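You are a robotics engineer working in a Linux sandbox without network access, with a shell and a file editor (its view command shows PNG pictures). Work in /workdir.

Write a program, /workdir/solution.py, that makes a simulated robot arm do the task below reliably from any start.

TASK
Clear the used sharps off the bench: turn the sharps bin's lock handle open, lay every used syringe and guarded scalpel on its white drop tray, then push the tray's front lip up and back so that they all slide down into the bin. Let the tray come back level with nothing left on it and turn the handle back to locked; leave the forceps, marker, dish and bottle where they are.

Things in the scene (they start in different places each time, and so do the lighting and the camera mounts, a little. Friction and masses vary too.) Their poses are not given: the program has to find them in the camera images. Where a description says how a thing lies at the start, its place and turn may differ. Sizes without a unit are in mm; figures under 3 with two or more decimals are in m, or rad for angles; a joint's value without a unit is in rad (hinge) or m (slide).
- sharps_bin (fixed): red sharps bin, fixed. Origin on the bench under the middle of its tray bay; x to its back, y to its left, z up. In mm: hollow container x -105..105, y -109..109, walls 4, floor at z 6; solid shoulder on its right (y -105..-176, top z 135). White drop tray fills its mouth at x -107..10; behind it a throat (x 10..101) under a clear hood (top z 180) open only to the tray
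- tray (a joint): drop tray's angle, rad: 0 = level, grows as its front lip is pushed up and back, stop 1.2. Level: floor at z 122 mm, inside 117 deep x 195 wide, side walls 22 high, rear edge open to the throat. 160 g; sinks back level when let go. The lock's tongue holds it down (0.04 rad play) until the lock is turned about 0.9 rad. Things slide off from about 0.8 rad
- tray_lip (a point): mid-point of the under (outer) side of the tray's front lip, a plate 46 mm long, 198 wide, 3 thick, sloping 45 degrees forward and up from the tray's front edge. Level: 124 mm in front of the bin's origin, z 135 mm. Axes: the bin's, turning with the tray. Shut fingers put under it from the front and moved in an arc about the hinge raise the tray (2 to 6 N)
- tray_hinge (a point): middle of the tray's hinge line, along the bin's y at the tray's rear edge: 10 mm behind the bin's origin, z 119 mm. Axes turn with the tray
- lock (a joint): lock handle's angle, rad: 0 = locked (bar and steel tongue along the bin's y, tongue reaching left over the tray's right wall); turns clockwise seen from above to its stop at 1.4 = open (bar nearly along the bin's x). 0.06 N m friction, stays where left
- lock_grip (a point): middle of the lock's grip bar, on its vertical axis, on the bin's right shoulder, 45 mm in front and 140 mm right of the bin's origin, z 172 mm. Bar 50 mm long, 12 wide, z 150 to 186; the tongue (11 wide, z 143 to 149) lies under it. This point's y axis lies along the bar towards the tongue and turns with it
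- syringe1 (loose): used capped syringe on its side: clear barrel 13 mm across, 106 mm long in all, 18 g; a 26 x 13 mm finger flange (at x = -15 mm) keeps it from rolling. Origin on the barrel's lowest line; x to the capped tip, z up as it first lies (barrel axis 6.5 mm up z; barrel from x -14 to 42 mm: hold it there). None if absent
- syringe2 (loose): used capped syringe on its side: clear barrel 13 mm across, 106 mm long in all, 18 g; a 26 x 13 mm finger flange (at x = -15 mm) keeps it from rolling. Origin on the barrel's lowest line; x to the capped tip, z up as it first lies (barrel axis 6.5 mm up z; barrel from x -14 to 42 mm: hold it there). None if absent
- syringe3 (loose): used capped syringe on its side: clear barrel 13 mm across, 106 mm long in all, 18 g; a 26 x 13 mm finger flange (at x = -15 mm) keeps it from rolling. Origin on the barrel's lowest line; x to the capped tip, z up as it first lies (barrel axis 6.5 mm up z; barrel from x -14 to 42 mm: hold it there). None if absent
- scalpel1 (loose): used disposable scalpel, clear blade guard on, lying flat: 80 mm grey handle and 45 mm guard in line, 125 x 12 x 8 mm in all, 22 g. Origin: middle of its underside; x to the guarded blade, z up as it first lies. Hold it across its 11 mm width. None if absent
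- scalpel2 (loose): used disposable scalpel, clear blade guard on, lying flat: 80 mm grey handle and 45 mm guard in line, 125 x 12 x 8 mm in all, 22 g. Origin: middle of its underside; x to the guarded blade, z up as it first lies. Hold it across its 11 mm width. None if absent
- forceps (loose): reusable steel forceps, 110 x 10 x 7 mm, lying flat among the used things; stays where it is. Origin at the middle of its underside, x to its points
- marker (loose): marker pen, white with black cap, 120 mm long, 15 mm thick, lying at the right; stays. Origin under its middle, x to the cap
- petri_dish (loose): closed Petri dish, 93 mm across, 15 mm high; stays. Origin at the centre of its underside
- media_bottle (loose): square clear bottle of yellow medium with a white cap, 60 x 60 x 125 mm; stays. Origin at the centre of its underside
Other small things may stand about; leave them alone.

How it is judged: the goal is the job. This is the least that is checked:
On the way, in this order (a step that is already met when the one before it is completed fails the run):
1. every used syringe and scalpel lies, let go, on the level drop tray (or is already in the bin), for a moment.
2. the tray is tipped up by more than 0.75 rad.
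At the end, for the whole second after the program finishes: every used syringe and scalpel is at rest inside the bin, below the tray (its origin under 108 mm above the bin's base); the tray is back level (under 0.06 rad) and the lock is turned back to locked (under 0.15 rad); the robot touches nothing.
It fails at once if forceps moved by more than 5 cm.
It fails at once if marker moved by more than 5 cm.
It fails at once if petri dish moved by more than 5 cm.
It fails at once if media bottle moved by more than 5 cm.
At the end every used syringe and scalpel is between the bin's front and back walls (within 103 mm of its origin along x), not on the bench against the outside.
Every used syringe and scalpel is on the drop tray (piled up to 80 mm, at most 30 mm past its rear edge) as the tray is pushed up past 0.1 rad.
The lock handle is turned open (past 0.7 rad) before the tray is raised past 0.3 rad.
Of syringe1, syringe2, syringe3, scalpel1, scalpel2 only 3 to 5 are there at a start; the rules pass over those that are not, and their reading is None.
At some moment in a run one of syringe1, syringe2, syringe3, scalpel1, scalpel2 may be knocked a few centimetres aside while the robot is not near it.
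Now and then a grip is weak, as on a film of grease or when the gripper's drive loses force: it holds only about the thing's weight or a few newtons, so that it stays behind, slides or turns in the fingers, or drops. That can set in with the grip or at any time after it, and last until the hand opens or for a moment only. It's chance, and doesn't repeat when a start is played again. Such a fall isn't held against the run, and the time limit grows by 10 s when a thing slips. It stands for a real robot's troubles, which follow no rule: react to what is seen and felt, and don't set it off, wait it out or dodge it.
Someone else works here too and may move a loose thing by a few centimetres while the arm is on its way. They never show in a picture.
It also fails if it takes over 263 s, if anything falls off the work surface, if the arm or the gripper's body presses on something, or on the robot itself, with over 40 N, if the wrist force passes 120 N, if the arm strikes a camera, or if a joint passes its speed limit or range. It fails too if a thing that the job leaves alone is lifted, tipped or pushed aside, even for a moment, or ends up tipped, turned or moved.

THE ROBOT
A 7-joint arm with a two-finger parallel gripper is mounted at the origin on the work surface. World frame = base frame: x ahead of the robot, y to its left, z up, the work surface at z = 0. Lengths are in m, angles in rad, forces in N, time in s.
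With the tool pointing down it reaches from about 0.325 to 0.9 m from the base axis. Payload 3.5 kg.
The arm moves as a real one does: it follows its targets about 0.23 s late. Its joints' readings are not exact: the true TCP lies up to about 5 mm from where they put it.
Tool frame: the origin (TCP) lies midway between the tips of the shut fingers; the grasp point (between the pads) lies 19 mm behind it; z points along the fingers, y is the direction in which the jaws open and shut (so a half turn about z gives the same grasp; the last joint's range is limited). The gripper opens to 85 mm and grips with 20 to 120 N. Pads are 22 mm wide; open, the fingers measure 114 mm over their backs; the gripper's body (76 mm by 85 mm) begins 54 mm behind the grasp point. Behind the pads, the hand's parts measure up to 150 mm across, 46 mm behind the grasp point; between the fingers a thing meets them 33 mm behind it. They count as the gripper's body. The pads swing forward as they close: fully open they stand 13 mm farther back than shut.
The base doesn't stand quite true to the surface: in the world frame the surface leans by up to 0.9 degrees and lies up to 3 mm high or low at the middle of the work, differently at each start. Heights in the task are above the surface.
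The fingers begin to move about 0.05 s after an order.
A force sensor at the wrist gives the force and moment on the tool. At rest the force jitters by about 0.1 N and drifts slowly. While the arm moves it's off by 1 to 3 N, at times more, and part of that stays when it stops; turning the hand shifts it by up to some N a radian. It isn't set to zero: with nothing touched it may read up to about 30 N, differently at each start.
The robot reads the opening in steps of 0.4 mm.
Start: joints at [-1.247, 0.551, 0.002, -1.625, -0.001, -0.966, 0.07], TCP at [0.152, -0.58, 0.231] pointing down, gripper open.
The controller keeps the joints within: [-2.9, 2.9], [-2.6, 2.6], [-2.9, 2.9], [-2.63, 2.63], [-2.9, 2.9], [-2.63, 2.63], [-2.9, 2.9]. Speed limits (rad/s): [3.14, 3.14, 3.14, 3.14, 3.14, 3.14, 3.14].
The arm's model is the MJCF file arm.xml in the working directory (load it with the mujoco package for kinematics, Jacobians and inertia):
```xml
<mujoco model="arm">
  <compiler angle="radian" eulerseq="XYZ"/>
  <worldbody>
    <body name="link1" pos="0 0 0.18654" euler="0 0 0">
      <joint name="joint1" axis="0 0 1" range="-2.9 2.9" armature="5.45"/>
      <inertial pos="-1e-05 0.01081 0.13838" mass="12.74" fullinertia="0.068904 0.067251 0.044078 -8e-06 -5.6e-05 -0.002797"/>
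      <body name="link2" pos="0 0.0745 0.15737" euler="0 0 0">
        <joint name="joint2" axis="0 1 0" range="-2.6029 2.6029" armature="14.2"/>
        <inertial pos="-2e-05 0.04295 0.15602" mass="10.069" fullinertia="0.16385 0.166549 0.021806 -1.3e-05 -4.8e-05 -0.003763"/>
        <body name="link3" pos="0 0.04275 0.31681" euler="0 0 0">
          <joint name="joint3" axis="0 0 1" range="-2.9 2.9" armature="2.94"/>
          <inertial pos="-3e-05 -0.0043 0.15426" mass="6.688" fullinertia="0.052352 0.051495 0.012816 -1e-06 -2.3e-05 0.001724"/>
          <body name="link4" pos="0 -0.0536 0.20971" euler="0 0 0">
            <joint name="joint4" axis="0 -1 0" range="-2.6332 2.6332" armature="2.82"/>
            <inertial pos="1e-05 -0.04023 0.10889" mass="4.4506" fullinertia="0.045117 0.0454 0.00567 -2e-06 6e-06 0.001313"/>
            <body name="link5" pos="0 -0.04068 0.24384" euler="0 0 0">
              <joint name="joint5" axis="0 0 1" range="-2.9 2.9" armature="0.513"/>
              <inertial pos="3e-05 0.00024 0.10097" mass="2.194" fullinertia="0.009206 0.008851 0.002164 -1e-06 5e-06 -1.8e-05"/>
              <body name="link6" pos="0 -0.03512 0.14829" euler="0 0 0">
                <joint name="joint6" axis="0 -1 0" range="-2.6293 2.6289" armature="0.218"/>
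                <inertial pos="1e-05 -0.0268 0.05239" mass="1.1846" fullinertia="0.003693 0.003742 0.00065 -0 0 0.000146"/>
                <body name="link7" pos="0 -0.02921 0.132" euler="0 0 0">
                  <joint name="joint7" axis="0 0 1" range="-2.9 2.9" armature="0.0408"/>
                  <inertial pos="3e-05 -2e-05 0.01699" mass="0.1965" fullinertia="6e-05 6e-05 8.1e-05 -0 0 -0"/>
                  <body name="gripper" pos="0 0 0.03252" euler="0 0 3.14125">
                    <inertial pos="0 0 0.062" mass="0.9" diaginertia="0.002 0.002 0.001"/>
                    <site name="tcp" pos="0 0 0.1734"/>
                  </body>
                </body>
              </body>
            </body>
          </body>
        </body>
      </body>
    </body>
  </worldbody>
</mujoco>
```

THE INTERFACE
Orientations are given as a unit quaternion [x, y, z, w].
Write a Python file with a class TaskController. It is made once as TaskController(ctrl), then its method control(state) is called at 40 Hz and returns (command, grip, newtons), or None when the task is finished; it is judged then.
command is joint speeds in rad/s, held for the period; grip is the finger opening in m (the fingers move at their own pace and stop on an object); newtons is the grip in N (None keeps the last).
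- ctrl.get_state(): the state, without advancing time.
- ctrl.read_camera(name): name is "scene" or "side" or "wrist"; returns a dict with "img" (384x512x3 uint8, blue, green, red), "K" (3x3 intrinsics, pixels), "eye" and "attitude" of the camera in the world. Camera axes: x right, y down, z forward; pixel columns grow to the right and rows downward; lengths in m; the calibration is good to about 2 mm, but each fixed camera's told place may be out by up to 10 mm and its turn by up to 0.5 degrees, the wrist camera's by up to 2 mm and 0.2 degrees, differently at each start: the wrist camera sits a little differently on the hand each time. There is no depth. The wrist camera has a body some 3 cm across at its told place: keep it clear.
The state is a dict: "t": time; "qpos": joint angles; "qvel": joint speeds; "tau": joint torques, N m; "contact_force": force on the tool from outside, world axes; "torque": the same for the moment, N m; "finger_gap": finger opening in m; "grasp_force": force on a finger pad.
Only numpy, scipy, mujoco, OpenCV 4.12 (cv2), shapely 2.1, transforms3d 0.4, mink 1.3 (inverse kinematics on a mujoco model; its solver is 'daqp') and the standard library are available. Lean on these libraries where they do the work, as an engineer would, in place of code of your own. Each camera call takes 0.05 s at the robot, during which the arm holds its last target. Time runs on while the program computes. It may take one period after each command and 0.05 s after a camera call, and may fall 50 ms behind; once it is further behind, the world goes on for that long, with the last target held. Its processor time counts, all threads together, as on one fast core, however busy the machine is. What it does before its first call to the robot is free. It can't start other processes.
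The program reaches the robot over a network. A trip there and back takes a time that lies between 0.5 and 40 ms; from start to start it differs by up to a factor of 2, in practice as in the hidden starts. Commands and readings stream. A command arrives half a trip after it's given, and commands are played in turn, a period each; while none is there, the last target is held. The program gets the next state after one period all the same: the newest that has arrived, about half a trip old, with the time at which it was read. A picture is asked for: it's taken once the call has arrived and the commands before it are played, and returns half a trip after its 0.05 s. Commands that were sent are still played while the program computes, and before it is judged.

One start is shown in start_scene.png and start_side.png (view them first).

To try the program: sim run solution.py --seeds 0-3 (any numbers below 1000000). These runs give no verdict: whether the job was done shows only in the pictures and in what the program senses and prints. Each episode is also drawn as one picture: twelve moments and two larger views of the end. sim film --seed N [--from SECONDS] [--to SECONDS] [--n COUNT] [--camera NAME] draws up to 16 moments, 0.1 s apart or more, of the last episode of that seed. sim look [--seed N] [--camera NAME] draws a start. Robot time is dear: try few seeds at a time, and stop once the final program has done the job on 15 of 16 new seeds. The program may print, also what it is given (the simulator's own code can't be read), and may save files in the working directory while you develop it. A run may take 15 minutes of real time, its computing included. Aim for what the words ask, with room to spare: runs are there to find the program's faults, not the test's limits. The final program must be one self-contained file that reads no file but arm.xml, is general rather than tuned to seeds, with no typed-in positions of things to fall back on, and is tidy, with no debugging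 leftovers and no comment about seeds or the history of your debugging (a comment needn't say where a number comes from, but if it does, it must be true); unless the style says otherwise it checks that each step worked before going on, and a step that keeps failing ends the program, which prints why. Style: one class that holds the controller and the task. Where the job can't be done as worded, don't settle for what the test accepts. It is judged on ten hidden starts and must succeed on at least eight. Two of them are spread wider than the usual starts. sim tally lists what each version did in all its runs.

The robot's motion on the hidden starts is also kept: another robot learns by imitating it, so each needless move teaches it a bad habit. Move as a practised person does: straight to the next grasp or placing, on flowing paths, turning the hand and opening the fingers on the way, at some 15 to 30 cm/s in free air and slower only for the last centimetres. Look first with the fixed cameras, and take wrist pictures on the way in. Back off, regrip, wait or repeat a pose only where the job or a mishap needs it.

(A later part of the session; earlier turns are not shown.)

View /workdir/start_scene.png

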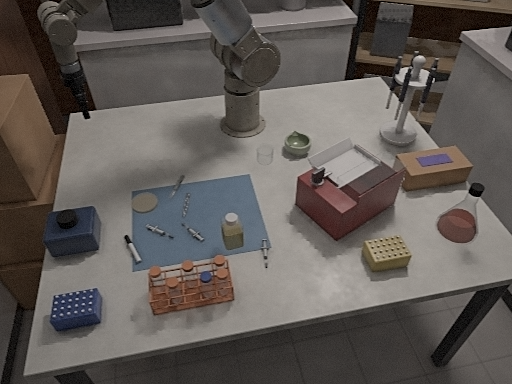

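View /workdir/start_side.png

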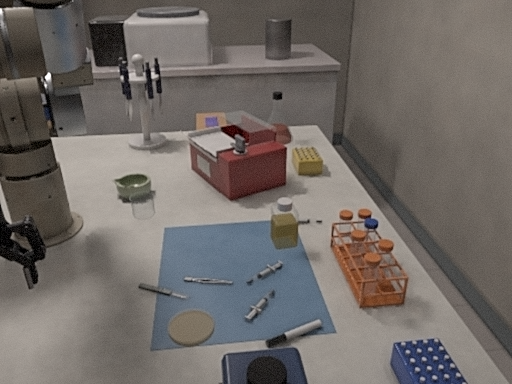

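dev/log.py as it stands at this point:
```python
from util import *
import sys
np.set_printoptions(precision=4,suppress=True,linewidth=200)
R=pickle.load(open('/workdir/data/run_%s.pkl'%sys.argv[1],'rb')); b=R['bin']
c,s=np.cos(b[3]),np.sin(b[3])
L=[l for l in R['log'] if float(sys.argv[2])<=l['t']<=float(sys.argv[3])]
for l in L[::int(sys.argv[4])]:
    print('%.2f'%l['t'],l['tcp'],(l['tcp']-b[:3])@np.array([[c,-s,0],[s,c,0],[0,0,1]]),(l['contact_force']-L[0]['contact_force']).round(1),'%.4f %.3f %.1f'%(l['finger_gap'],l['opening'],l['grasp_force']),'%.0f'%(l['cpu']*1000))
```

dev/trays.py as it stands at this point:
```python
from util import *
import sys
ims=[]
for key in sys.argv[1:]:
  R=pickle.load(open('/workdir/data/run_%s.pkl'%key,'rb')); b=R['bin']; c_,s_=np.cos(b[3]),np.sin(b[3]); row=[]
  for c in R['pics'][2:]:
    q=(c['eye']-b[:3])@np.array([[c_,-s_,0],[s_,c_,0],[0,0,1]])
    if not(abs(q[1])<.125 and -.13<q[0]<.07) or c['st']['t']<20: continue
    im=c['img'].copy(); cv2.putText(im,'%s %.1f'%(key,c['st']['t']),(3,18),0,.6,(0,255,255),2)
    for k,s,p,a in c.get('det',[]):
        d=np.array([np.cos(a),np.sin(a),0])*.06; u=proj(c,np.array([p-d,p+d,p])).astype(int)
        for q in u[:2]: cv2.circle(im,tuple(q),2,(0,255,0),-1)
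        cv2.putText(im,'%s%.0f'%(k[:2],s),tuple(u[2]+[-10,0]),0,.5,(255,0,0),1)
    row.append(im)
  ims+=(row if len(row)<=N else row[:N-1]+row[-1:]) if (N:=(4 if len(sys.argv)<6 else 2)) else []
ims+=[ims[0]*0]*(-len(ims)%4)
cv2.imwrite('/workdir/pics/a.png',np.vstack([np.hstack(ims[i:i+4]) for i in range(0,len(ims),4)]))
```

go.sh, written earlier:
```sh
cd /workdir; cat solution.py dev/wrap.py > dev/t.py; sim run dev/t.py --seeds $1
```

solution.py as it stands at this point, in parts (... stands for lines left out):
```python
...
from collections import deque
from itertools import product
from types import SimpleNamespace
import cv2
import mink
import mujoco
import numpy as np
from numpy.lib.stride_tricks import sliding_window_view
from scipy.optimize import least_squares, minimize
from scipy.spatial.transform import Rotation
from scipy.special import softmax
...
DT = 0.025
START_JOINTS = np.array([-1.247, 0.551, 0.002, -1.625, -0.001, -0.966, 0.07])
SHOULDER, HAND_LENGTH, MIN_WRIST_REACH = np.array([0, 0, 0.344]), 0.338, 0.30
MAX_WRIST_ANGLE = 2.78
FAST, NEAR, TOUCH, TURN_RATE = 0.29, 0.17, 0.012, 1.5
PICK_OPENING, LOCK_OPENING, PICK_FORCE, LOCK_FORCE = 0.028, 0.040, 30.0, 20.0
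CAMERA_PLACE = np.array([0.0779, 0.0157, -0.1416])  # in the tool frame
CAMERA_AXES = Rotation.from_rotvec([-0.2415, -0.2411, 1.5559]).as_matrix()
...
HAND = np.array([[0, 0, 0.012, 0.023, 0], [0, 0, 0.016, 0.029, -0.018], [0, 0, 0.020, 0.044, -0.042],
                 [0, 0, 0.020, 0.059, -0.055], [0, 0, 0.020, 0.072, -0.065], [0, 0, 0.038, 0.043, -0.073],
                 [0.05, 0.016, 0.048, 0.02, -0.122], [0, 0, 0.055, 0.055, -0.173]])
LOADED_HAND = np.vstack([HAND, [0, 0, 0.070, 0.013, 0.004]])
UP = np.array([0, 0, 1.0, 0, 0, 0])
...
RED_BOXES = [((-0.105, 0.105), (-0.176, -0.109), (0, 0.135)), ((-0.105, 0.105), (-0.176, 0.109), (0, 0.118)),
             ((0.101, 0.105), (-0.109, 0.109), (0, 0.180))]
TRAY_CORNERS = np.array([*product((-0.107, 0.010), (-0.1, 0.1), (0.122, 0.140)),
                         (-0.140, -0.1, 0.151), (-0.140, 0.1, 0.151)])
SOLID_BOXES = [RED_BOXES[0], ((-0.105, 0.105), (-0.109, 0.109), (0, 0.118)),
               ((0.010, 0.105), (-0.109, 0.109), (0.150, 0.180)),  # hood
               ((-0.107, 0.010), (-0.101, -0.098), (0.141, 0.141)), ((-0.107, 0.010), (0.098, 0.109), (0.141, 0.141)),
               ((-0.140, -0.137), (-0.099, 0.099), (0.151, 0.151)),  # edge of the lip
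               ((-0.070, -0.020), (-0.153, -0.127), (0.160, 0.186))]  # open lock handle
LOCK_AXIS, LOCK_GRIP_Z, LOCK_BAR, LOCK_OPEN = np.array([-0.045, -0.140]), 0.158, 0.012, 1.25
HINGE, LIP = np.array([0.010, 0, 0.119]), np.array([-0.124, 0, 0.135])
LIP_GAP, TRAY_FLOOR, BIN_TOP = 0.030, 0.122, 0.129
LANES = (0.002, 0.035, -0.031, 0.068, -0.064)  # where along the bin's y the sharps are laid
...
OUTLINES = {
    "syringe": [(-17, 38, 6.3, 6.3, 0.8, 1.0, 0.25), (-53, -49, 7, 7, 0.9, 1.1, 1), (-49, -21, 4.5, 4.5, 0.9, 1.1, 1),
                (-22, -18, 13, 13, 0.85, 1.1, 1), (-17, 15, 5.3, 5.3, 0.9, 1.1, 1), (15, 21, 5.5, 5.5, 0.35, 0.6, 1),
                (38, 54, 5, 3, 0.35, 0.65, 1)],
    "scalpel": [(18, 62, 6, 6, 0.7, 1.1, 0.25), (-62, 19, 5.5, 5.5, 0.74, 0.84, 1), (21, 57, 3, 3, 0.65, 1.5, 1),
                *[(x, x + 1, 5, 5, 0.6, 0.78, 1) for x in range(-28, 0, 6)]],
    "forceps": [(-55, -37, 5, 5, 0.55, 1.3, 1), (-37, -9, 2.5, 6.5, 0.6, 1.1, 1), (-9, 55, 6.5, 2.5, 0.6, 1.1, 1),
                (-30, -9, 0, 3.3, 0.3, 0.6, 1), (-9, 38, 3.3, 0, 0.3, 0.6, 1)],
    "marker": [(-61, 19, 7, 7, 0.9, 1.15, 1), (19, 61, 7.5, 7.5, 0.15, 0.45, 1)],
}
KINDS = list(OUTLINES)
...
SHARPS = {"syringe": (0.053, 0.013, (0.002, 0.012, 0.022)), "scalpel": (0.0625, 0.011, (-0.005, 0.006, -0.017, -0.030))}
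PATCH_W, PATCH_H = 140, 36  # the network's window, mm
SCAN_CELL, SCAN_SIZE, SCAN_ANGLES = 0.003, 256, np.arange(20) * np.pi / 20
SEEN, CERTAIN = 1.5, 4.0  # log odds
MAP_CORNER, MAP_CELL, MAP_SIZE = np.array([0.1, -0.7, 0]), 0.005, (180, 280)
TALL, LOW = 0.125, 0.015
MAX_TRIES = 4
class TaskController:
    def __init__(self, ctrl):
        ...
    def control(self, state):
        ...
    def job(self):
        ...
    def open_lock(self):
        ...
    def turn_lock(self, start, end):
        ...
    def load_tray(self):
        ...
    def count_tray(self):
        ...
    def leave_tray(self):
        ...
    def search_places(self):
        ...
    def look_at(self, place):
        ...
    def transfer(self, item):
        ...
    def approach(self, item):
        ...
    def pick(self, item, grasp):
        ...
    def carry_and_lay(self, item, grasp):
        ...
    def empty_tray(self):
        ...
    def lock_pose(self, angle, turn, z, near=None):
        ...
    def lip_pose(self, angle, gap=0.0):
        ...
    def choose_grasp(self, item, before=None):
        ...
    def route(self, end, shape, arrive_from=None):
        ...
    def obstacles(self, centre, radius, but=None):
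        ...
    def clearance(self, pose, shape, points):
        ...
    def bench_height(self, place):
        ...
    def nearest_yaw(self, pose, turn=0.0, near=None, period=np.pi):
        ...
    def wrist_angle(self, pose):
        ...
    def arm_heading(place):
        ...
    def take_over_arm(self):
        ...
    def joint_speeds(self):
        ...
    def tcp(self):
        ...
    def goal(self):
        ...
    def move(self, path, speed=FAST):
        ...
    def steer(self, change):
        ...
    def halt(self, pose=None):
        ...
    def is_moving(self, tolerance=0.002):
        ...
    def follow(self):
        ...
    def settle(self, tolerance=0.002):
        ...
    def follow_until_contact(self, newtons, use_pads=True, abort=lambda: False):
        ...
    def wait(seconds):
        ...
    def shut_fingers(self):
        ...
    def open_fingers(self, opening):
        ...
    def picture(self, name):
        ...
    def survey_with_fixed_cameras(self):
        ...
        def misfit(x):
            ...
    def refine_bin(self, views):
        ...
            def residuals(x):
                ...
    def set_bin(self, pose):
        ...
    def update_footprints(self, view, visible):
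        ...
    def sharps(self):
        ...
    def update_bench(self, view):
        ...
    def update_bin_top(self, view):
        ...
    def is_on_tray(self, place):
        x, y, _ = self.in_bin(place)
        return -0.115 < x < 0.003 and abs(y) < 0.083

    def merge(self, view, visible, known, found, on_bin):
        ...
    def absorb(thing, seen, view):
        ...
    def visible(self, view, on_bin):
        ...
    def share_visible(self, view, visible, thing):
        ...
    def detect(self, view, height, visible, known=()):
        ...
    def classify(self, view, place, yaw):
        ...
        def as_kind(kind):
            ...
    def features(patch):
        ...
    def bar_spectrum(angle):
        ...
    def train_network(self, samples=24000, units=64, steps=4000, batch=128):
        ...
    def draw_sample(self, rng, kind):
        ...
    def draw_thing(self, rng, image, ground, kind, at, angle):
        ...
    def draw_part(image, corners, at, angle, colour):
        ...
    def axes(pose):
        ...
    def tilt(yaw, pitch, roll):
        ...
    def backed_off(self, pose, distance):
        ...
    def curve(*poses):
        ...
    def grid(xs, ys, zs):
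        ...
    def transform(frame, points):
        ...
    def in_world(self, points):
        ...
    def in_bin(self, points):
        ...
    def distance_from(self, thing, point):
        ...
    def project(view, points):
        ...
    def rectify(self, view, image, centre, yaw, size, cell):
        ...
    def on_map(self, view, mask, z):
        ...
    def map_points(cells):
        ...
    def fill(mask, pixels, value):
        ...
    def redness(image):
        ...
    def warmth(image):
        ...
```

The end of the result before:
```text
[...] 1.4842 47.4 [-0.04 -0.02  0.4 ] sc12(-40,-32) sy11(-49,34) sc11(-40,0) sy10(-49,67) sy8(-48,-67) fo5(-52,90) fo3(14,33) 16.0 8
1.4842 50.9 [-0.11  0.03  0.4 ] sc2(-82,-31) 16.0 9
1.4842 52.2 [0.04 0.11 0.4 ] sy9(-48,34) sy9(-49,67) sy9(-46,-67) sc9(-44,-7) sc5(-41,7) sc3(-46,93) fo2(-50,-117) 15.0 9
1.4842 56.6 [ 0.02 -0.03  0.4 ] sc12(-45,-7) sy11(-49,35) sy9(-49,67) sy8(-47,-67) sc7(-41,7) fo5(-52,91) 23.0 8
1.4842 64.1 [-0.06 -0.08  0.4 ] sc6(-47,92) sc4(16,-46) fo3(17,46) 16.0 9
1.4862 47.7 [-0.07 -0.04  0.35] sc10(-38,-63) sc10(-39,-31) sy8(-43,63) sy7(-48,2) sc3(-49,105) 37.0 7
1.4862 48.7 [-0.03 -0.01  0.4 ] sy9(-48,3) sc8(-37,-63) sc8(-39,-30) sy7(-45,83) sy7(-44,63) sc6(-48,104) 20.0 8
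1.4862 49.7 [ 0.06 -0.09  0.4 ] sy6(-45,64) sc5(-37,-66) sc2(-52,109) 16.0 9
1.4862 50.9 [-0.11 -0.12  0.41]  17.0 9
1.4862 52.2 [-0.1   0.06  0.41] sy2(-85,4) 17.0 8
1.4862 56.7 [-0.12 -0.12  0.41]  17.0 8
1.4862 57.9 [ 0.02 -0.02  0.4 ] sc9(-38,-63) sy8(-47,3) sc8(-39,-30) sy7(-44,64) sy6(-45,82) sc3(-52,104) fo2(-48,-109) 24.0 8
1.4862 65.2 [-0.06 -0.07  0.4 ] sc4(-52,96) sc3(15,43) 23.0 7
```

```bash
cd /workdir; sed -i 's/abs(y) < 0.083/abs(y) < 0.079/' solution.py; sh dev/go.sh 4-11 | grep -v "drawn" | cut -c1-260
```

```text
seed 4: ran (45.97 s)
  peaks (forces smoothed over 0.04 s; joint_speed as a share of its limit): {'wrist_N': 20.85, 'joint_speed': 0.6}
  printed:
    3.56 lock [ 0.468   0.2678 -0.0035  0.4341] ma(0.612,-0.464,2.96|10) fo(0.595,-0.311,-0.10|17) sc(0.478,-0.307,1.04|21) sc(0.452,-0.175,-0.07|22) sy(0.711,-0.030,0.08|20)
    7.11 transfer syringe [ 0.711 -0.03   0.005] ma(0.612,-0.464,2.96|10) fo(0.595,-0.311,-0.10|17) sc(0.478,-0.307,1.04|21) sc(0.452,-0.175,-0.07|22) sy(0.711,-0.030,0.08|20)
    11.62  pick True gap 0.0115 clr 0.010 hold 0.002 pitch -0.40 roll 0.00 yaw 0.06 h -0.0004 exp 0.0043
    The syringe slipped out of the fingers; looking for it.
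    13.40  looked [ 0.6814 -0.0284  0.0653] ma(0.612,-0.464,2.96|10) fo(0.598,-0.314,-0.06|24) sc(0.478,-0.307,1.04|21) sc(0.452,-0.178,-0.06|34) sy(0.674,-0.030,0.10|5) laid 0
    13.40 transfer syringe [ 0.6737 -0.0295  0.0046] ma(0.612,-0.464,2.96|10) fo(0.598,-0.314,-0.06|24) sc(0.478,-0.307,1.04|21) sc(0.452,-0.178,-0.06|34) sy(0.674,-0.030,0.10|5)
    16.14  pick True gap 0.0115 clr 0.016 hold 0.002 pitch 0.00 roll 0.00 yaw 0.10 h 0.0018 exp -0.0004
    19.17 transfer scalpel [ 0.4516 -0.1775  0.005 ] 
    23.32  pick True gap 0.0100 clr 0.030 hold -0.005 pitch 0.00 roll 0.00 yaw -0.07 h 0.0045 exp 0.0018
    26.35 transfer scalpel [ 0.4783 -0.3075  0.0065] 
    31.23  pick True gap 0.0100 clr 0.030 hold -0.005 pitch 0.00 roll 0.00 yaw 1.04 h 0.0046 exp 0.0041
    35.52 tip 3 ma(0.611,-0.465,2.95|27) fo(0.596,-0.310,-0.08|64)
    40.83 lock [ 0.4677  0.2674 -0.0029  0.4378] 
    Done: 3 sharps tipped into the bin, tray level and locked.
    key 1.4940
seed 5: ran (57.23 s, 0.05 s of it while the program computed)
  peaks (forces smoothed over 0.04 s; joint_speed as a share of its limit): {'wrist_N': 21.93, 'joint_speed': 0.5}; upsets: ['scalpel2 knocked at 54.2 s']
  printed:
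    3.78 lock [ 0.5308  0.2897 -0.0024  0.5273] sy(0.338,-0.332,-2.35|35) sy(0.528,-0.353,1.70|23) fo(0.438,-0.312,0.54|28) sc(0.500,-0.205,-0.65|26) sc(0.540,-0.093,-1.56|32) sy(0.630,-0.126,-2.29|27)
    6.93 transfer scalpel [ 0.5395 -0.0929  0.005 ] sy(0.338,-0.332,-2.35|35) sy(0.528,-0.353,1.70|23) fo(0.438,-0.312,0.54|28) sc(0.500,-0.205,-0.65|26) sc(0.540,-0.093,-1.56|32) sy(0.630,-0.126,-2.29|27)
    10.75  pick True gap 0.0100 clr 0.030 hold -0.005 pitch 0.00 roll 0.00 yaw -1.57 h -0.0008 exp 0.0000
    13.55 transfer syringe [ 0.6294 -0.1265  0.005 ] 
    18.03  pick True gap 0.0115 clr 0.018 hold 0.002 pitch -0.20 roll 0.00 yaw 0.86 h -0.0026 exp 0.0015
    21.08 transfer scalpel [ 0.5002 -0.2053  0.005 ] 
    25.65  pick True gap 0.0100 clr 0.030 hold -0.005 pitch 0.00 roll 0.00 yaw -0.64 h -0.0021 exp -0.0012
    28.60 transfer syringe [ 0.5302 -0.3529  0.0033] 
    33.66  pick True gap 0.0115 clr 0.030 hold 0.002 pitch 0.00 roll 0.00 yaw 1.70 h -0.0043 exp -0.0028
    37.38 transfer syringe [ 0.3377 -0.3293  0.0025] 
    42.52  pick True gap 0.0115 clr 0.030 hold 0.002 pitch 0.00 roll 0.00 yaw 0.78 h -0.0035 exp -0.0025
    46.85 tip 5 fo(0.439,-0.308,0.56|105)
    52.16 lock [ 0.532   0.2918 -0.0028  0.513 ] 
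    Done: 5 sharps tipped into the bin, tray level and locked.
    key 1.4775
seed 6: ran (55.35 s, 0.06 s of it while the program computed)
  peaks (forces smoothed over 0.04 s; joint_speed as a share of its limit): {'wrist_N': 26.46, 'joint_speed': 0.54}; upsets: ['syringe1 knocked at 19.1 s']
  printed:
    3.75 lock [ 0.5745  0.2434 -0.0013  0.5491] ma(0.583,-0.435,2.87|32) sy(0.571,-0.322,2.54|37) sc(0.345,-0.245,-3.01|38) sy(0.439,-0.322,-0.39|27) sc(0.533,-0.162,2.30|38) fo(0.632,-0.147,-0.19|23) sy(0.529,-0.054,-0.16|28)
    7.17 transfer syringe [ 0.5289 -0.0539  0.005 ] ma(0.583,-0.435,2.87|32) sy(0.571,-0.322,2.54|37) sc(0.345,-0.245,-3.01|38) sy(0.439,-0.322,-0.39|27) sc(0.533,-0.162,2.30|38) fo(0.632,-0.147,-0.19|23) sy(0.529,-0.054,-0.16|28)
    11.09  pick True gap 0.0115 clr 0.027 hold 0.002 pitch 0.00 roll 0.00 yaw -0.18 h 0.0029 exp 0.0000
    13.57 transfer scalpel [ 0.5337 -0.1631  0.005 ] 
    17.70  pick True gap 0.0100 clr 0.030 hold -0.005 pitch 0.00 roll 0.00 yaw -0.85 h 0.0027 exp 0.0028
    20.57 transfer scalpel [ 0.3459 -0.2439  0.0076] 
    24.98  pick True gap 0.0100 clr 0.030 hold -0.005 pitch 0.00 roll 0.00 yaw 0.13 h 0.0046 exp 0.0023
    27.96 transfer syringe [ 0.5708 -0.3217  0.005 ] 
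    32.72  pick True gap 0.0115 clr 0.030 hold 0.002 pitch 0.00 roll 0.00 yaw -0.89 h 0.0018 exp 0.0026
    35.97 transfer syringe [ 0.4375 -0.318   0.0073] 
    40.78  pick True gap 0.0115 clr 0.030 hold 0.002 pitch 0.00 roll 0.00 yaw -0.41 h 0.0032 exp 0.0034
    44.88 tip 5 ma(0.581,-0.437,2.87|61) fo(0.632,-0.147,-0.20|71)
    50.24 lock [ 0.5746  0.2434 -0.0013  0.551 ] 
    Done: 5 sharps tipped into the bin, tray level and locked.
    key 1.4829
seed 7: ran (47.24 s)
  peaks (forces smoothed over 0.04 s; joint_speed as a share of its limit): {'wrist_N': 22.19, 'joint_speed': 0.59}; upsets: ['syringe2 knocked at 29.2 s']
  printed:
    3.51 lock [0.5329 0.1869 0.0005 0.4942] sy(0.407,-0.378,2.99|35) sy(0.467,-0.271,2.91|34) sy(0.623,-0.275,-1.78|24) ma(0.613,-0.492,2.57|6) fo(0.584,-0.194,0.13|32) sc(0.470,-0.117,-1.05|30)
    6.63 transfer scalpel [ 0.4704 -0.1167  0.005 ] sy(0.407,-0.378,2.99|35) sy(0.467,-0.271,2.91|34) sy(0.623,-0.275,-1.78|24) ma(0.613,-0.492,2.57|6) fo(0.584,-0.194,0.13|32) sc(0.470,-0.117,-1.05|30)
    10.24  pick True gap 0.0100 clr 0.030 hold -0.005 pitch 0.00 roll 0.00 yaw -1.05 h 0.0007 exp 0.0000
    12.82 transfer syringe [ 0.4672 -0.271   0.005 ] 
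    17.23  pick True gap 0.0115 clr 0.030 hold 0.002 pitch 0.00 roll 0.00 yaw -0.24 h -0.0012 exp 0.0006
    20.26 transfer syringe [ 0.6228 -0.2761  0.0056] 
    24.79  pick True gap 0.0115 clr 0.030 hold 0.002 pitch 0.00 roll 0.00 yaw 1.37 h -0.0006 exp -0.0008
    27.94 transfer syringe [ 0.4077 -0.378   0.0056] 
    32.63  pick True gap 0.0115 clr 0.030 hold 0.002 pitch 0.00 roll 0.00 yaw -0.08 h -0.0036 exp -0.0019
    37.18 tip 4 ma(0.613,-0.492,2.57|6) fo(0.586,-0.193,0.12|102)
    42.52 lock [0.5328 0.1867 0.0006 0.4951] 
    Done: 4 sharps tipped into the bin, tray level and locked.
    key 1.4548
seed 8: ran (48.05 s)
  peaks (forces smoothed over 0.04 s; joint_speed as a share of its limit): {'wrist_N': 20.26, 'joint_speed': 0.59}; upsets: ['syringe2 was moved 16 mm at 7.8 s', 'scalpel2 knocked at 15.1 s']
  printed:
    3.73 lock [ 0.5725  0.2005 -0.0053  0.7215] sy(0.339,-0.326,2.02|45) ma(0.496,-0.479,-0.41|1) ma(0.572,-0.505,2.92|21) sc(0.424,-0.329,1.67|32) sc(0.485,-0.147,-1.27|35) fo(0.610,-0.202,0.16|36) sy(0.477,-0.004,0.73|13)
    6.88 transfer syringe [ 0.4771 -0.0036  0.005 ] sy(0.339,-0.326,2.02|45) ma(0.496,-0.479,-0.41|1) ma(0.572,-0.505,2.92|21) sc(0.424,-0.329,1.67|32) sc(0.485,-0.147,-1.27|35) fo(0.610,-0.202,0.16|36) sy(0.477,-0.004,0.73|13)
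    11.47  pick True gap 0.0115 clr 0.030 hold 0.002 pitch 0.20 roll 0.00 yaw -2.39 h -0.0008 exp 0.0022
    15.24 transfer scalpel [ 0.4858 -0.149   0.005 ] 
    19.07  pick True gap 0.0100 clr 0.019 hold -0.005 pitch 0.00 roll 0.00 yaw 1.86 h 0.0005 exp -0.0008
    21.52 transfer scalpel [ 0.4242 -0.3295  0.005 ] 
    26.18  pick True gap 0.0100 clr 0.030 hold -0.005 pitch 0.00 roll 0.00 yaw 1.67 h 0.0011 exp 0.0012
    29.23 transfer syringe [ 0.3407 -0.3241  0.0059] 
    33.70  pick True gap 0.0115 clr 0.030 hold 0.002 pitch 0.00 roll 0.00 yaw -1.14 h 0.0017 exp 0.0010
    37.98 tip 4 ma(0.496,-0.479,-0.41|1) ma(0.572,-0.505,2.92|21) fo(0.606,-0.204,0.14|81)
    43.30 lock [ 0.5724  0.1989 -0.0037  0.7246] 
    Done: 4 sharps tipped into the bin, tray level and locked.
    key 1.5099
seed 9: ran (56.68 s, 0.05 s of it while the program computed)
  peaks (forces smoothed over 0.04 s; joint_speed as a share of its limit): {'wrist_N': 24.05, 'joint_speed': 0.56}; upsets: ['syringe1 was moved 22 mm at 15.8 s', 'scalpel2 knocked at 37.9 s']
  printed:
    3.74 lock [ 0.5224  0.2557 -0.0078  0.7176] sc(0.401,-0.186,-0.29|40) ma(0.666,-0.468,2.82|7) sy(0.360,-0.243,-0.28|29) sc(0.627,-0.310,0.85|22) sy(0.565,-0.231,-2.73|27) fo(0.592,-0.149,0.38|37) sy(0.498,-0.066,2.93|27)
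    7.29 transfer syringe [ 0.4982 -0.0657  0.005 ] sc(0.401,-0.186,-0.29|40) ma(0.666,-0.468,2.82|7) sy(0.360,-0.243,-0.28|29) sc(0.627,-0.310,0.85|22) sy(0.565,-0.231,-2.73|27) fo(0.592,-0.149,0.38|37) sy(0.498,-0.066,2.93|27)
    11.35  pick True gap 0.0115 clr 0.030 hold 0.002 pitch 0.00 roll 0.00 yaw -0.21 h 0.0002 exp 0.0000
    13.78 transfer scalpel [ 0.4016 -0.1855  0.005 ] 
    17.88  pick True gap 0.0100 clr 0.030 hold -0.005 pitch 0.00 roll 0.00 yaw -0.31 h 0.0019 exp 0.0001
    20.78 transfer syringe [ 0.565  -0.2334  0.0051] 
    25.36  pick True gap 0.0115 clr 0.030 hold 0.002 pitch 0.00 roll 0.00 yaw 0.40 h 0.0001 exp 0.0010
    28.28 transfer syringe [ 0.3416 -0.2525  0.0051] 
    32.67  pick True gap 0.0115 clr 0.030 hold 0.002 pitch 0.00 roll 0.00 yaw -0.30 h 0.0029 exp 0.0021
    35.87 transfer scalpel [ 0.6294 -0.3108  0.0055] 
    42.11  pick True gap 0.0100 clr 0.030 hold -0.005 pitch 0.00 roll 0.00 yaw 0.83 h 0.0003 exp 0.0003
    46.17 tip 5 ma(0.666,-0.472,2.83|24) fo(0.593,-0.148,0.36|144)
    51.50 lock [ 0.5229  0.2552 -0.0081  0.7211] 
    Done: 5 sharps tipped into the bin, tray level and locked.
    key 1.4846
seed 10: ran (57.05 s)
  peaks (forces smoothed over 0.04 s; joint_speed as a share of its limit): {'wrist_N': 28.06, 'joint_speed': 0.54}; upsets: ['syringe3 knocked at 15.7 s']
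  printed:
    3.66 lock [ 0.4903  0.2772 -0.0026  0.4235] sy(0.590,-0.274,2.12|25) fo(0.576,-0.357,-0.06|22) sy(0.358,-0.357,0.86|31) ma(0.612,-0.431,2.82|11) sy(0.402,-0.263,-0.81|29) sc(0.423,-0.104,-2.23|41) sc(0.576,-0.060,0.34|19)
    7.21 transfer scalpel [ 0.5764 -0.0602  0.005 ] sy(0.590,-0.274,2.12|25) fo(0.576,-0.357,-0.06|22) sy(0.358,-0.357,0.86|31) ma(0.612,-0.431,2.82|11) sy(0.402,-0.263,-0.81|29) sc(0.423,-0.104,-2.23|41) sc(0.576,-0.060,0.34|19)
    11.70  pick True gap 0.0100 clr 0.030 hold -0.005 pitch 0.00 roll 0.00 yaw 0.34 h 0.0017 exp 0.0000
    14.57 transfer scalpel [ 0.4211 -0.1037  0.005 ] 
    18.46  pick True gap 0.0100 clr 0.030 hold -0.005 pitch 0.00 roll 0.00 yaw 0.91 h 0.0034 exp 0.0015
    21.23 transfer syringe [ 0.4018 -0.2633  0.005 ] 
    26.02  pick True gap 0.0115 clr 0.030 hold 0.002 pitch 0.00 roll 0.00 yaw -0.75 h 0.0018 exp 0.0029
    29.15 transfer syringe [ 0.5881 -0.2752  0.0066] 
    33.93  pick True gap 0.0115 clr 0.030 hold 0.002 pitch 0.00 roll 0.00 yaw -1.02 h 0.0002 exp 0.0009
    37.48 transfer syringe [ 0.3574 -0.3579  0.0057] 
    42.52  pick True gap 0.0115 clr 0.030 hold 0.002 pitch 0.00 roll 0.00 yaw 0.85 h 0.0026 exp 0.0021
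    46.88 tip 5 fo(0.571,-0.355,-0.05|53) ma(0.612,-0.431,2.82|11)
    52.22 lock [ 0.4871  0.2689 -0.0011  0.4705] 
    Done: 5 sharps tipped into the bin, tray level and locked.
    key 1.4828
seed 11: ran (42.75 s)
  peaks (forces smoothed over 0.04 s; joint_speed as a share of its limit): {'wrist_N': 25.83, 'joint_speed': 0.65}; upsets: ['scalpel2 knocked at 23.2 s']
  printed:
    3.65 lock [ 0.5647  0.2215 -0.0088  0.4193] sy(0.536,-0.310,-1.68|31) sy(0.361,-0.247,1.73|42) ma(0.616,-0.413,3.00|21) fo(0.418,-0.353,0.39|21) sc(0.424,-0.175,1.27|32)
    7.15 transfer scalpel [ 0.4237 -0.1752  0.005 ] sy(0.536,-0.310,-1.68|31) sy(0.361,-0.247,1.73|42) ma(0.616,-0.413,3.00|21) fo(0.418,-0.353,0.39|21) sc(0.424,-0.175,1.27|32)
    11.40  pick True gap 0.0100 clr 0.030 hold -0.005 pitch 0.00 roll 0.00 yaw -1.87 h -0.0026 exp 0.0000
    14.38 transfer syringe [ 0.3604 -0.2463  0.005 ] 
    18.86  pick True gap 0.0115 clr 0.030 hold 0.002 pitch 0.00 roll 0.00 yaw 1.76 h -0.0026 exp -0.0025
    21.98 transfer syringe [ 0.5337 -0.3122  0.005 ] 
    26.68  pick True gap 0.0115 clr 0.030 hold 0.002 pitch 0.00 roll 0.00 yaw 1.45 h -0.0015 exp -0.0023
    31.93  looked [ 0.3949  0.1095 -0.006 ] ma(0.616,-0.413,3.00|21) fo(0.418,-0.353,0.39|6) laid 3
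    31.93 tip 3 ma(0.616,-0.413,3.00|21) fo(0.418,-0.353,0.39|6)
    37.62 lock [ 0.5645  0.2196 -0.006   0.4268] 
    Done: 3 sharps tipped into the bin, tray level and locked.
    key 1.4568
8 run
```

```bash
cd /workdir/dev; python log.py 1.4940 11.0 12.6 2; python trays.py 1.4940 1.4775 1.4829 1.4548 1.5099 1.4846 1.4828 1.4568; cd ..; sim film --seed 4 --from 11.2 --to 12.6 --n 12 --camera wrist
```

View /workdir/pics/a.png

View /workdir/pics/part_4_0.png

```text
11.02 [ 0.7126 -0.031   0.0065] [ 0.0953 -0.3741  0.0094] [0. 0. 0.] 0.0279 0.028 0.0 0
11.07 [ 0.7126 -0.031   0.0059] [ 0.0953 -0.3741  0.0087] [-0.1  0.2  0.1] 0.0279 0.028 0.0 0
11.12 [ 0.7126 -0.031   0.0052] [ 0.0953 -0.3741  0.0081] [-0.4 -0.4 -0. ] 0.0279 0.028 0.0 0
11.17 [ 0.7126 -0.031   0.0046] [ 0.0953 -0.3741  0.0075] [-0.2 -0.5 -0.1] 0.0279 0.028 0.0 0
11.22 [ 0.7126 -0.031   0.004 ] [ 0.0953 -0.3741  0.0069] [-0.7 -0.1  0.9] 0.0279 0.028 0.7 0
11.27 [ 0.7127 -0.0311  0.0038] [ 0.0953 -0.3742  0.0067] [-3.9  1.1  7.9] 0.0279 0.028 4.1 0
11.32 [ 0.7127 -0.0311  0.0037] [ 0.0954 -0.3742  0.0065] [-6.7  1.3 13.3] 0.0279 0.028 7.0 0
11.37 [ 0.7127 -0.0311  0.0037] [ 0.0954 -0.3742  0.0066] [-6.8  1.8 12.3] 0.0279 0.000 6.2 0
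11.42 [ 0.7128 -0.0312  0.0039] [ 0.0954 -0.3743  0.0067] [-5.4 -1.8 10.3] 0.0267 0.000 5.9 0
11.47 [ 0.7134 -0.0319  0.0045] [ 0.0956 -0.3753  0.0074] [ 0.5 -0.8  0.2] 0.0195 0.000 0.3 0
11.52 [ 0.7132 -0.0318  0.0046] [ 0.0955 -0.3751  0.0075] [-0.9 -1.3  1.9] 0.0123 0.000 10.0 0
11.57 [ 0.7131 -0.0309  0.0049] [ 0.0958 -0.3742  0.0078] [-0.1  0.2 -0.9] 0.0115 0.000 30.5 0
11.62 [ 0.7128 -0.0309  0.005 ] [ 0.0955 -0.3741  0.0078] [-0.5  0.3 -1. ] 0.0115 0.000 30.5 0
11.67 [ 0.7127 -0.0315  0.0052] [ 0.0952 -0.3747  0.0081] [ 0.3 -0.4 -0.9] 0.0115 0.000 30.5 0
11.72 [ 0.7128 -0.0316  0.0055] [ 0.0952 -0.3748  0.0083] [ 0.2 -0.2 -0.8] 0.0115 0.000 30.5 0
11.77 [ 0.7128 -0.0311  0.0056] [ 0.0954 -0.3743  0.0085] [ 0.1 -0.1 -1.1] 0.0115 0.000 30.5 0
11.82 [ 0.7127 -0.0311  0.0063] [ 0.0954 -0.3743  0.0092] [ 0.4 -0.3 -1.1] 0.0115 0.000 30.5 0
11.87 [ 0.712  -0.0314  0.0078] [ 0.0946 -0.3743  0.0106] [-0.2 -0.8 -0.7] 0.0115 0.000 30.5 0
11.92 [ 0.7105 -0.0316  0.0102] [ 0.0931 -0.3737  0.0131] [-0.4 -0.6 -0.6] 0.0115 0.000 30.5 0
11.97 [ 0.7081 -0.0315  0.0142] [ 0.091  -0.3727  0.0171] [ 0.7 -0.6 -0.1] 0.0123 0.000 9.4 0
12.02 [ 0.705  -0.0314  0.0204] [ 0.0883 -0.3713  0.0233] [-0.3 -1.4 -0.6] 0.0127 0.000 3.4 0
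12.07 [ 0.7014 -0.0313  0.0287] [ 0.085  -0.3697  0.0315] [ 0.3 -0.1 -1.9] 0.0127 0.000 3.2 1
12.12 [ 0.697  -0.0309  0.0384] [ 0.0812 -0.3674  0.0412] [ 0.7 -1.  -1.4] 0.0127 0.000 2.6 0
12.17 [ 0.6915 -0.0303  0.0488] [ 0.0765 -0.3646  0.0517] [-0.3 -0.3  0.9] 0.0127 0.000 0.7 0
12.22 [ 0.685  -0.0293  0.0598] [ 0.071  -0.3609  0.0627] [-0.4 -1.  -1.4] 0.0052 0.000 0.0 0
12.27 [ 0.6776 -0.0272  0.0707] [ 0.0652 -0.3558  0.0736] [ 0.6  1.2 -0.9] 0.0004 0.028 0.0 0
12.32 [ 0.6694 -0.0242  0.0814] [ 0.059  -0.3496  0.0842] [-1.1  0.5  0.9] 0.0016 0.028 0.0 0
12.37 [ 0.6604 -0.0205  0.0915] [ 0.0525 -0.3425  0.0944] [ 1.4 -2.8  0.9] 0.0084 0.028 0.0 0
12.42 [ 0.651  -0.0165  0.1012] [ 0.0456 -0.3349  0.1041] [-0.9 -1.5 -0.4] 0.0159 0.028 0.0 0
12.47 [ 0.6415 -0.0127  0.1109] [ 0.0386 -0.3274  0.1137] [-0.9 -0.4  0.3] 0.0235 0.028 0.0 0
12.52 [ 0.6326 -0.0094  0.1209] [ 0.032  -0.3207  0.1238] [-0.6 -1.4 -0.5] 0.0279 0.028 0.0 0
12.57 [ 0.6249 -0.0072  0.1317] [ 0.026  -0.3153  0.1345] [-1.   0.2 -1.3] 0.0279 0.028 0.0 0
picture: /workdir/pics/part_1_4.png
```

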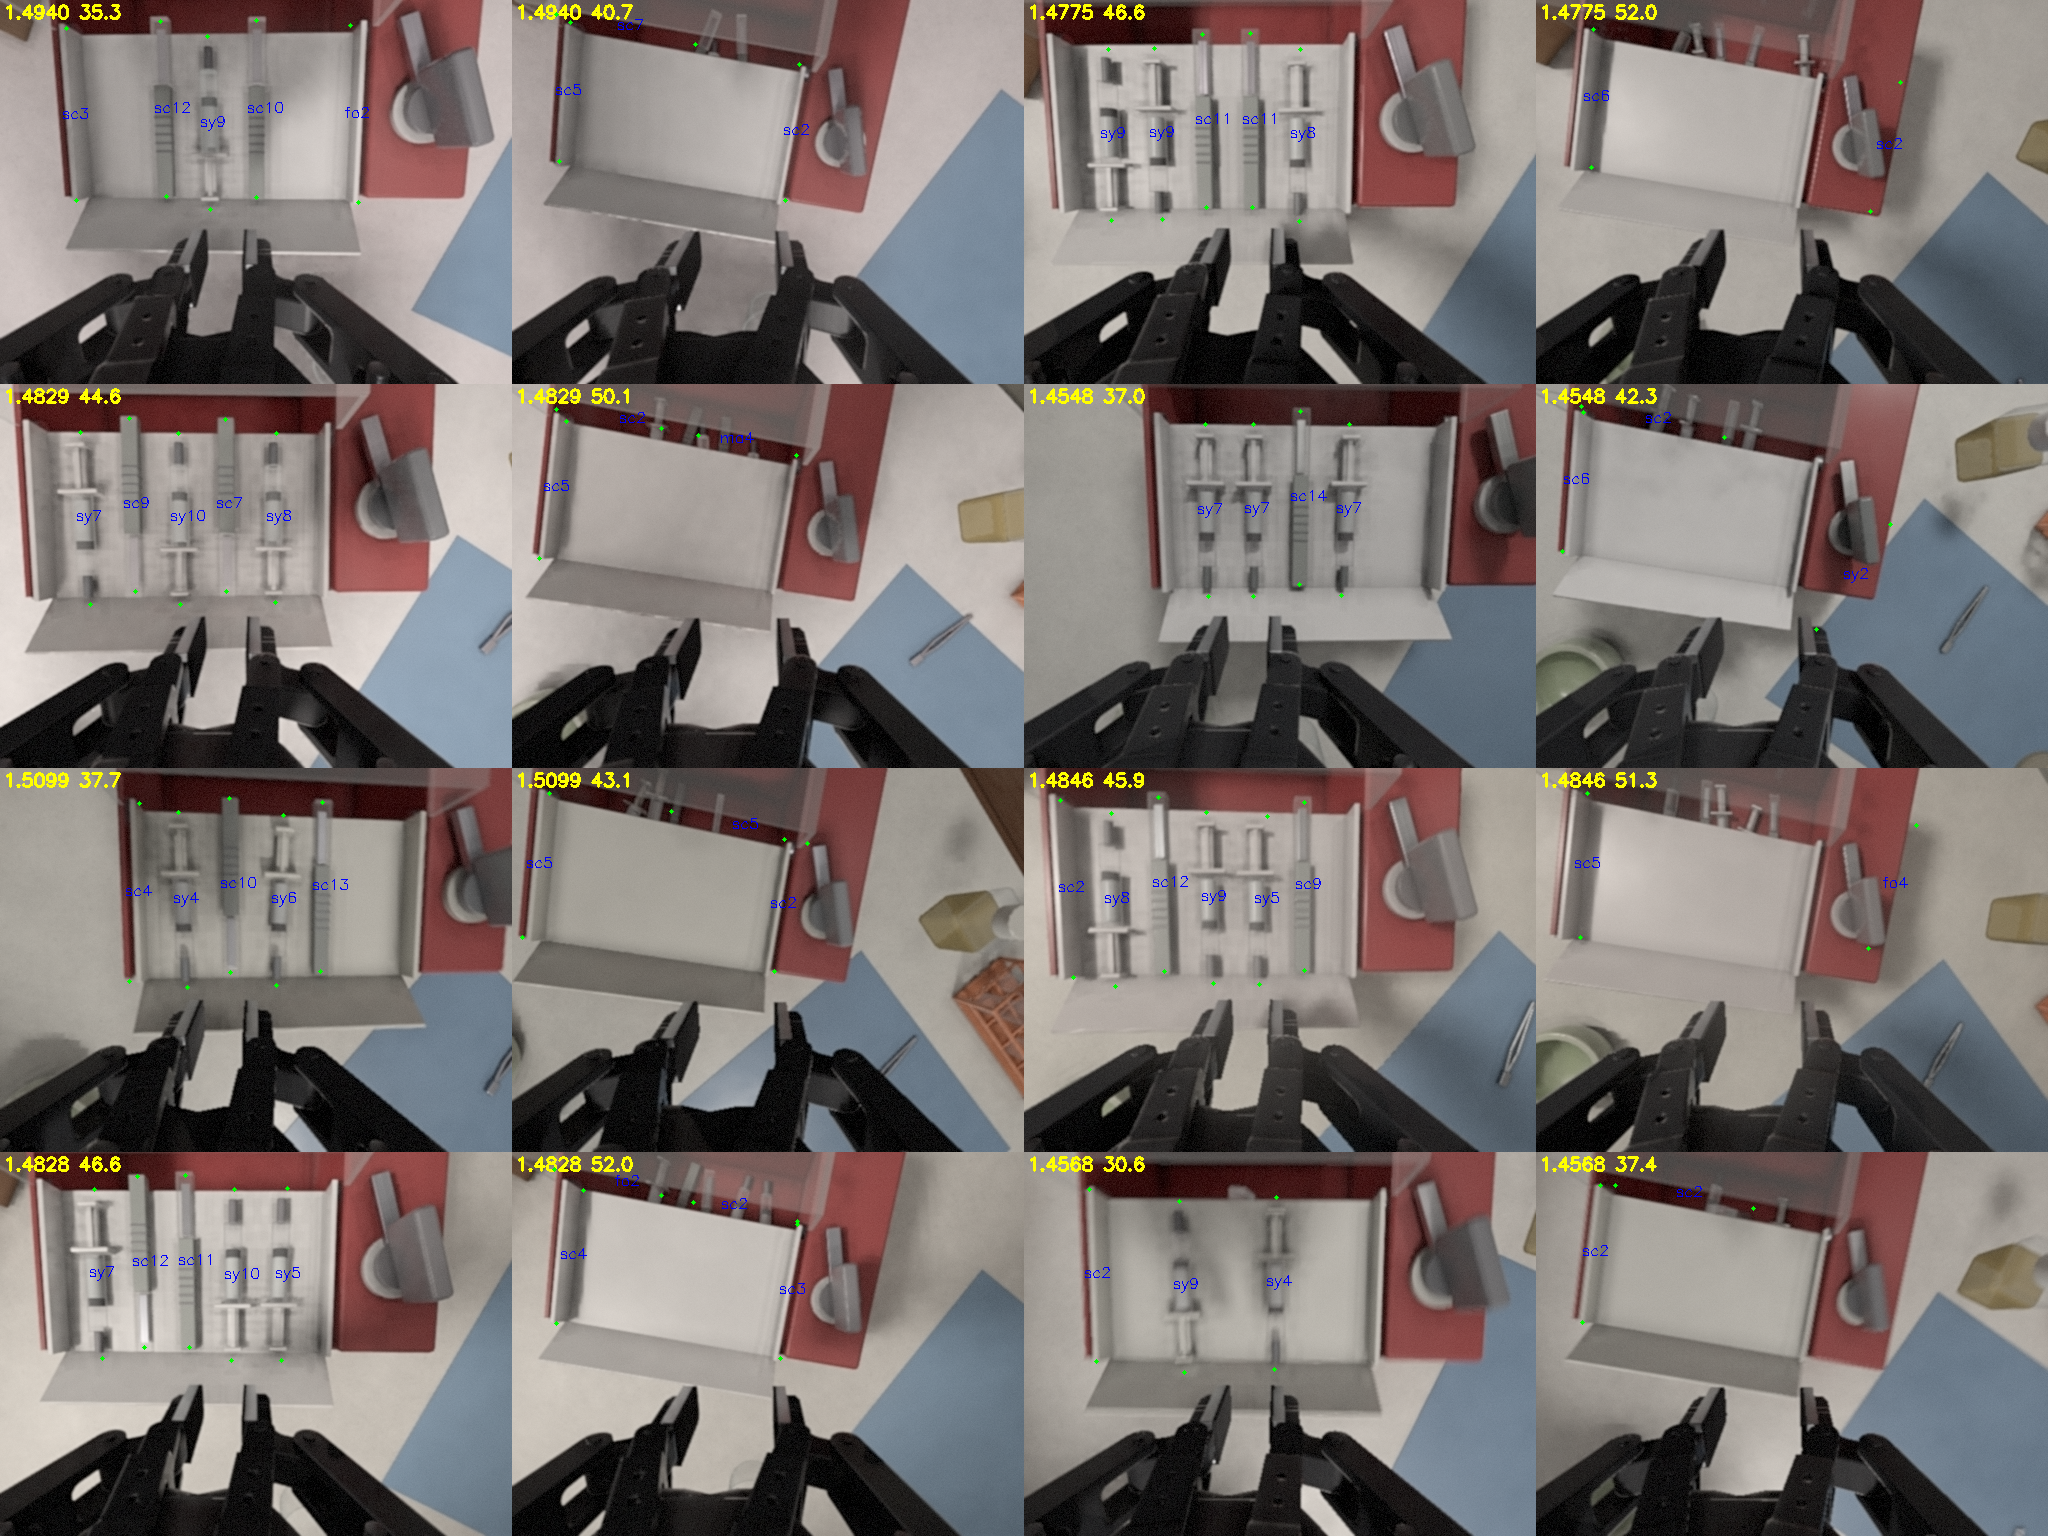

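```text
The path /workdir/pics/part_4_0.png does not exist. Please provide a valid path.
```

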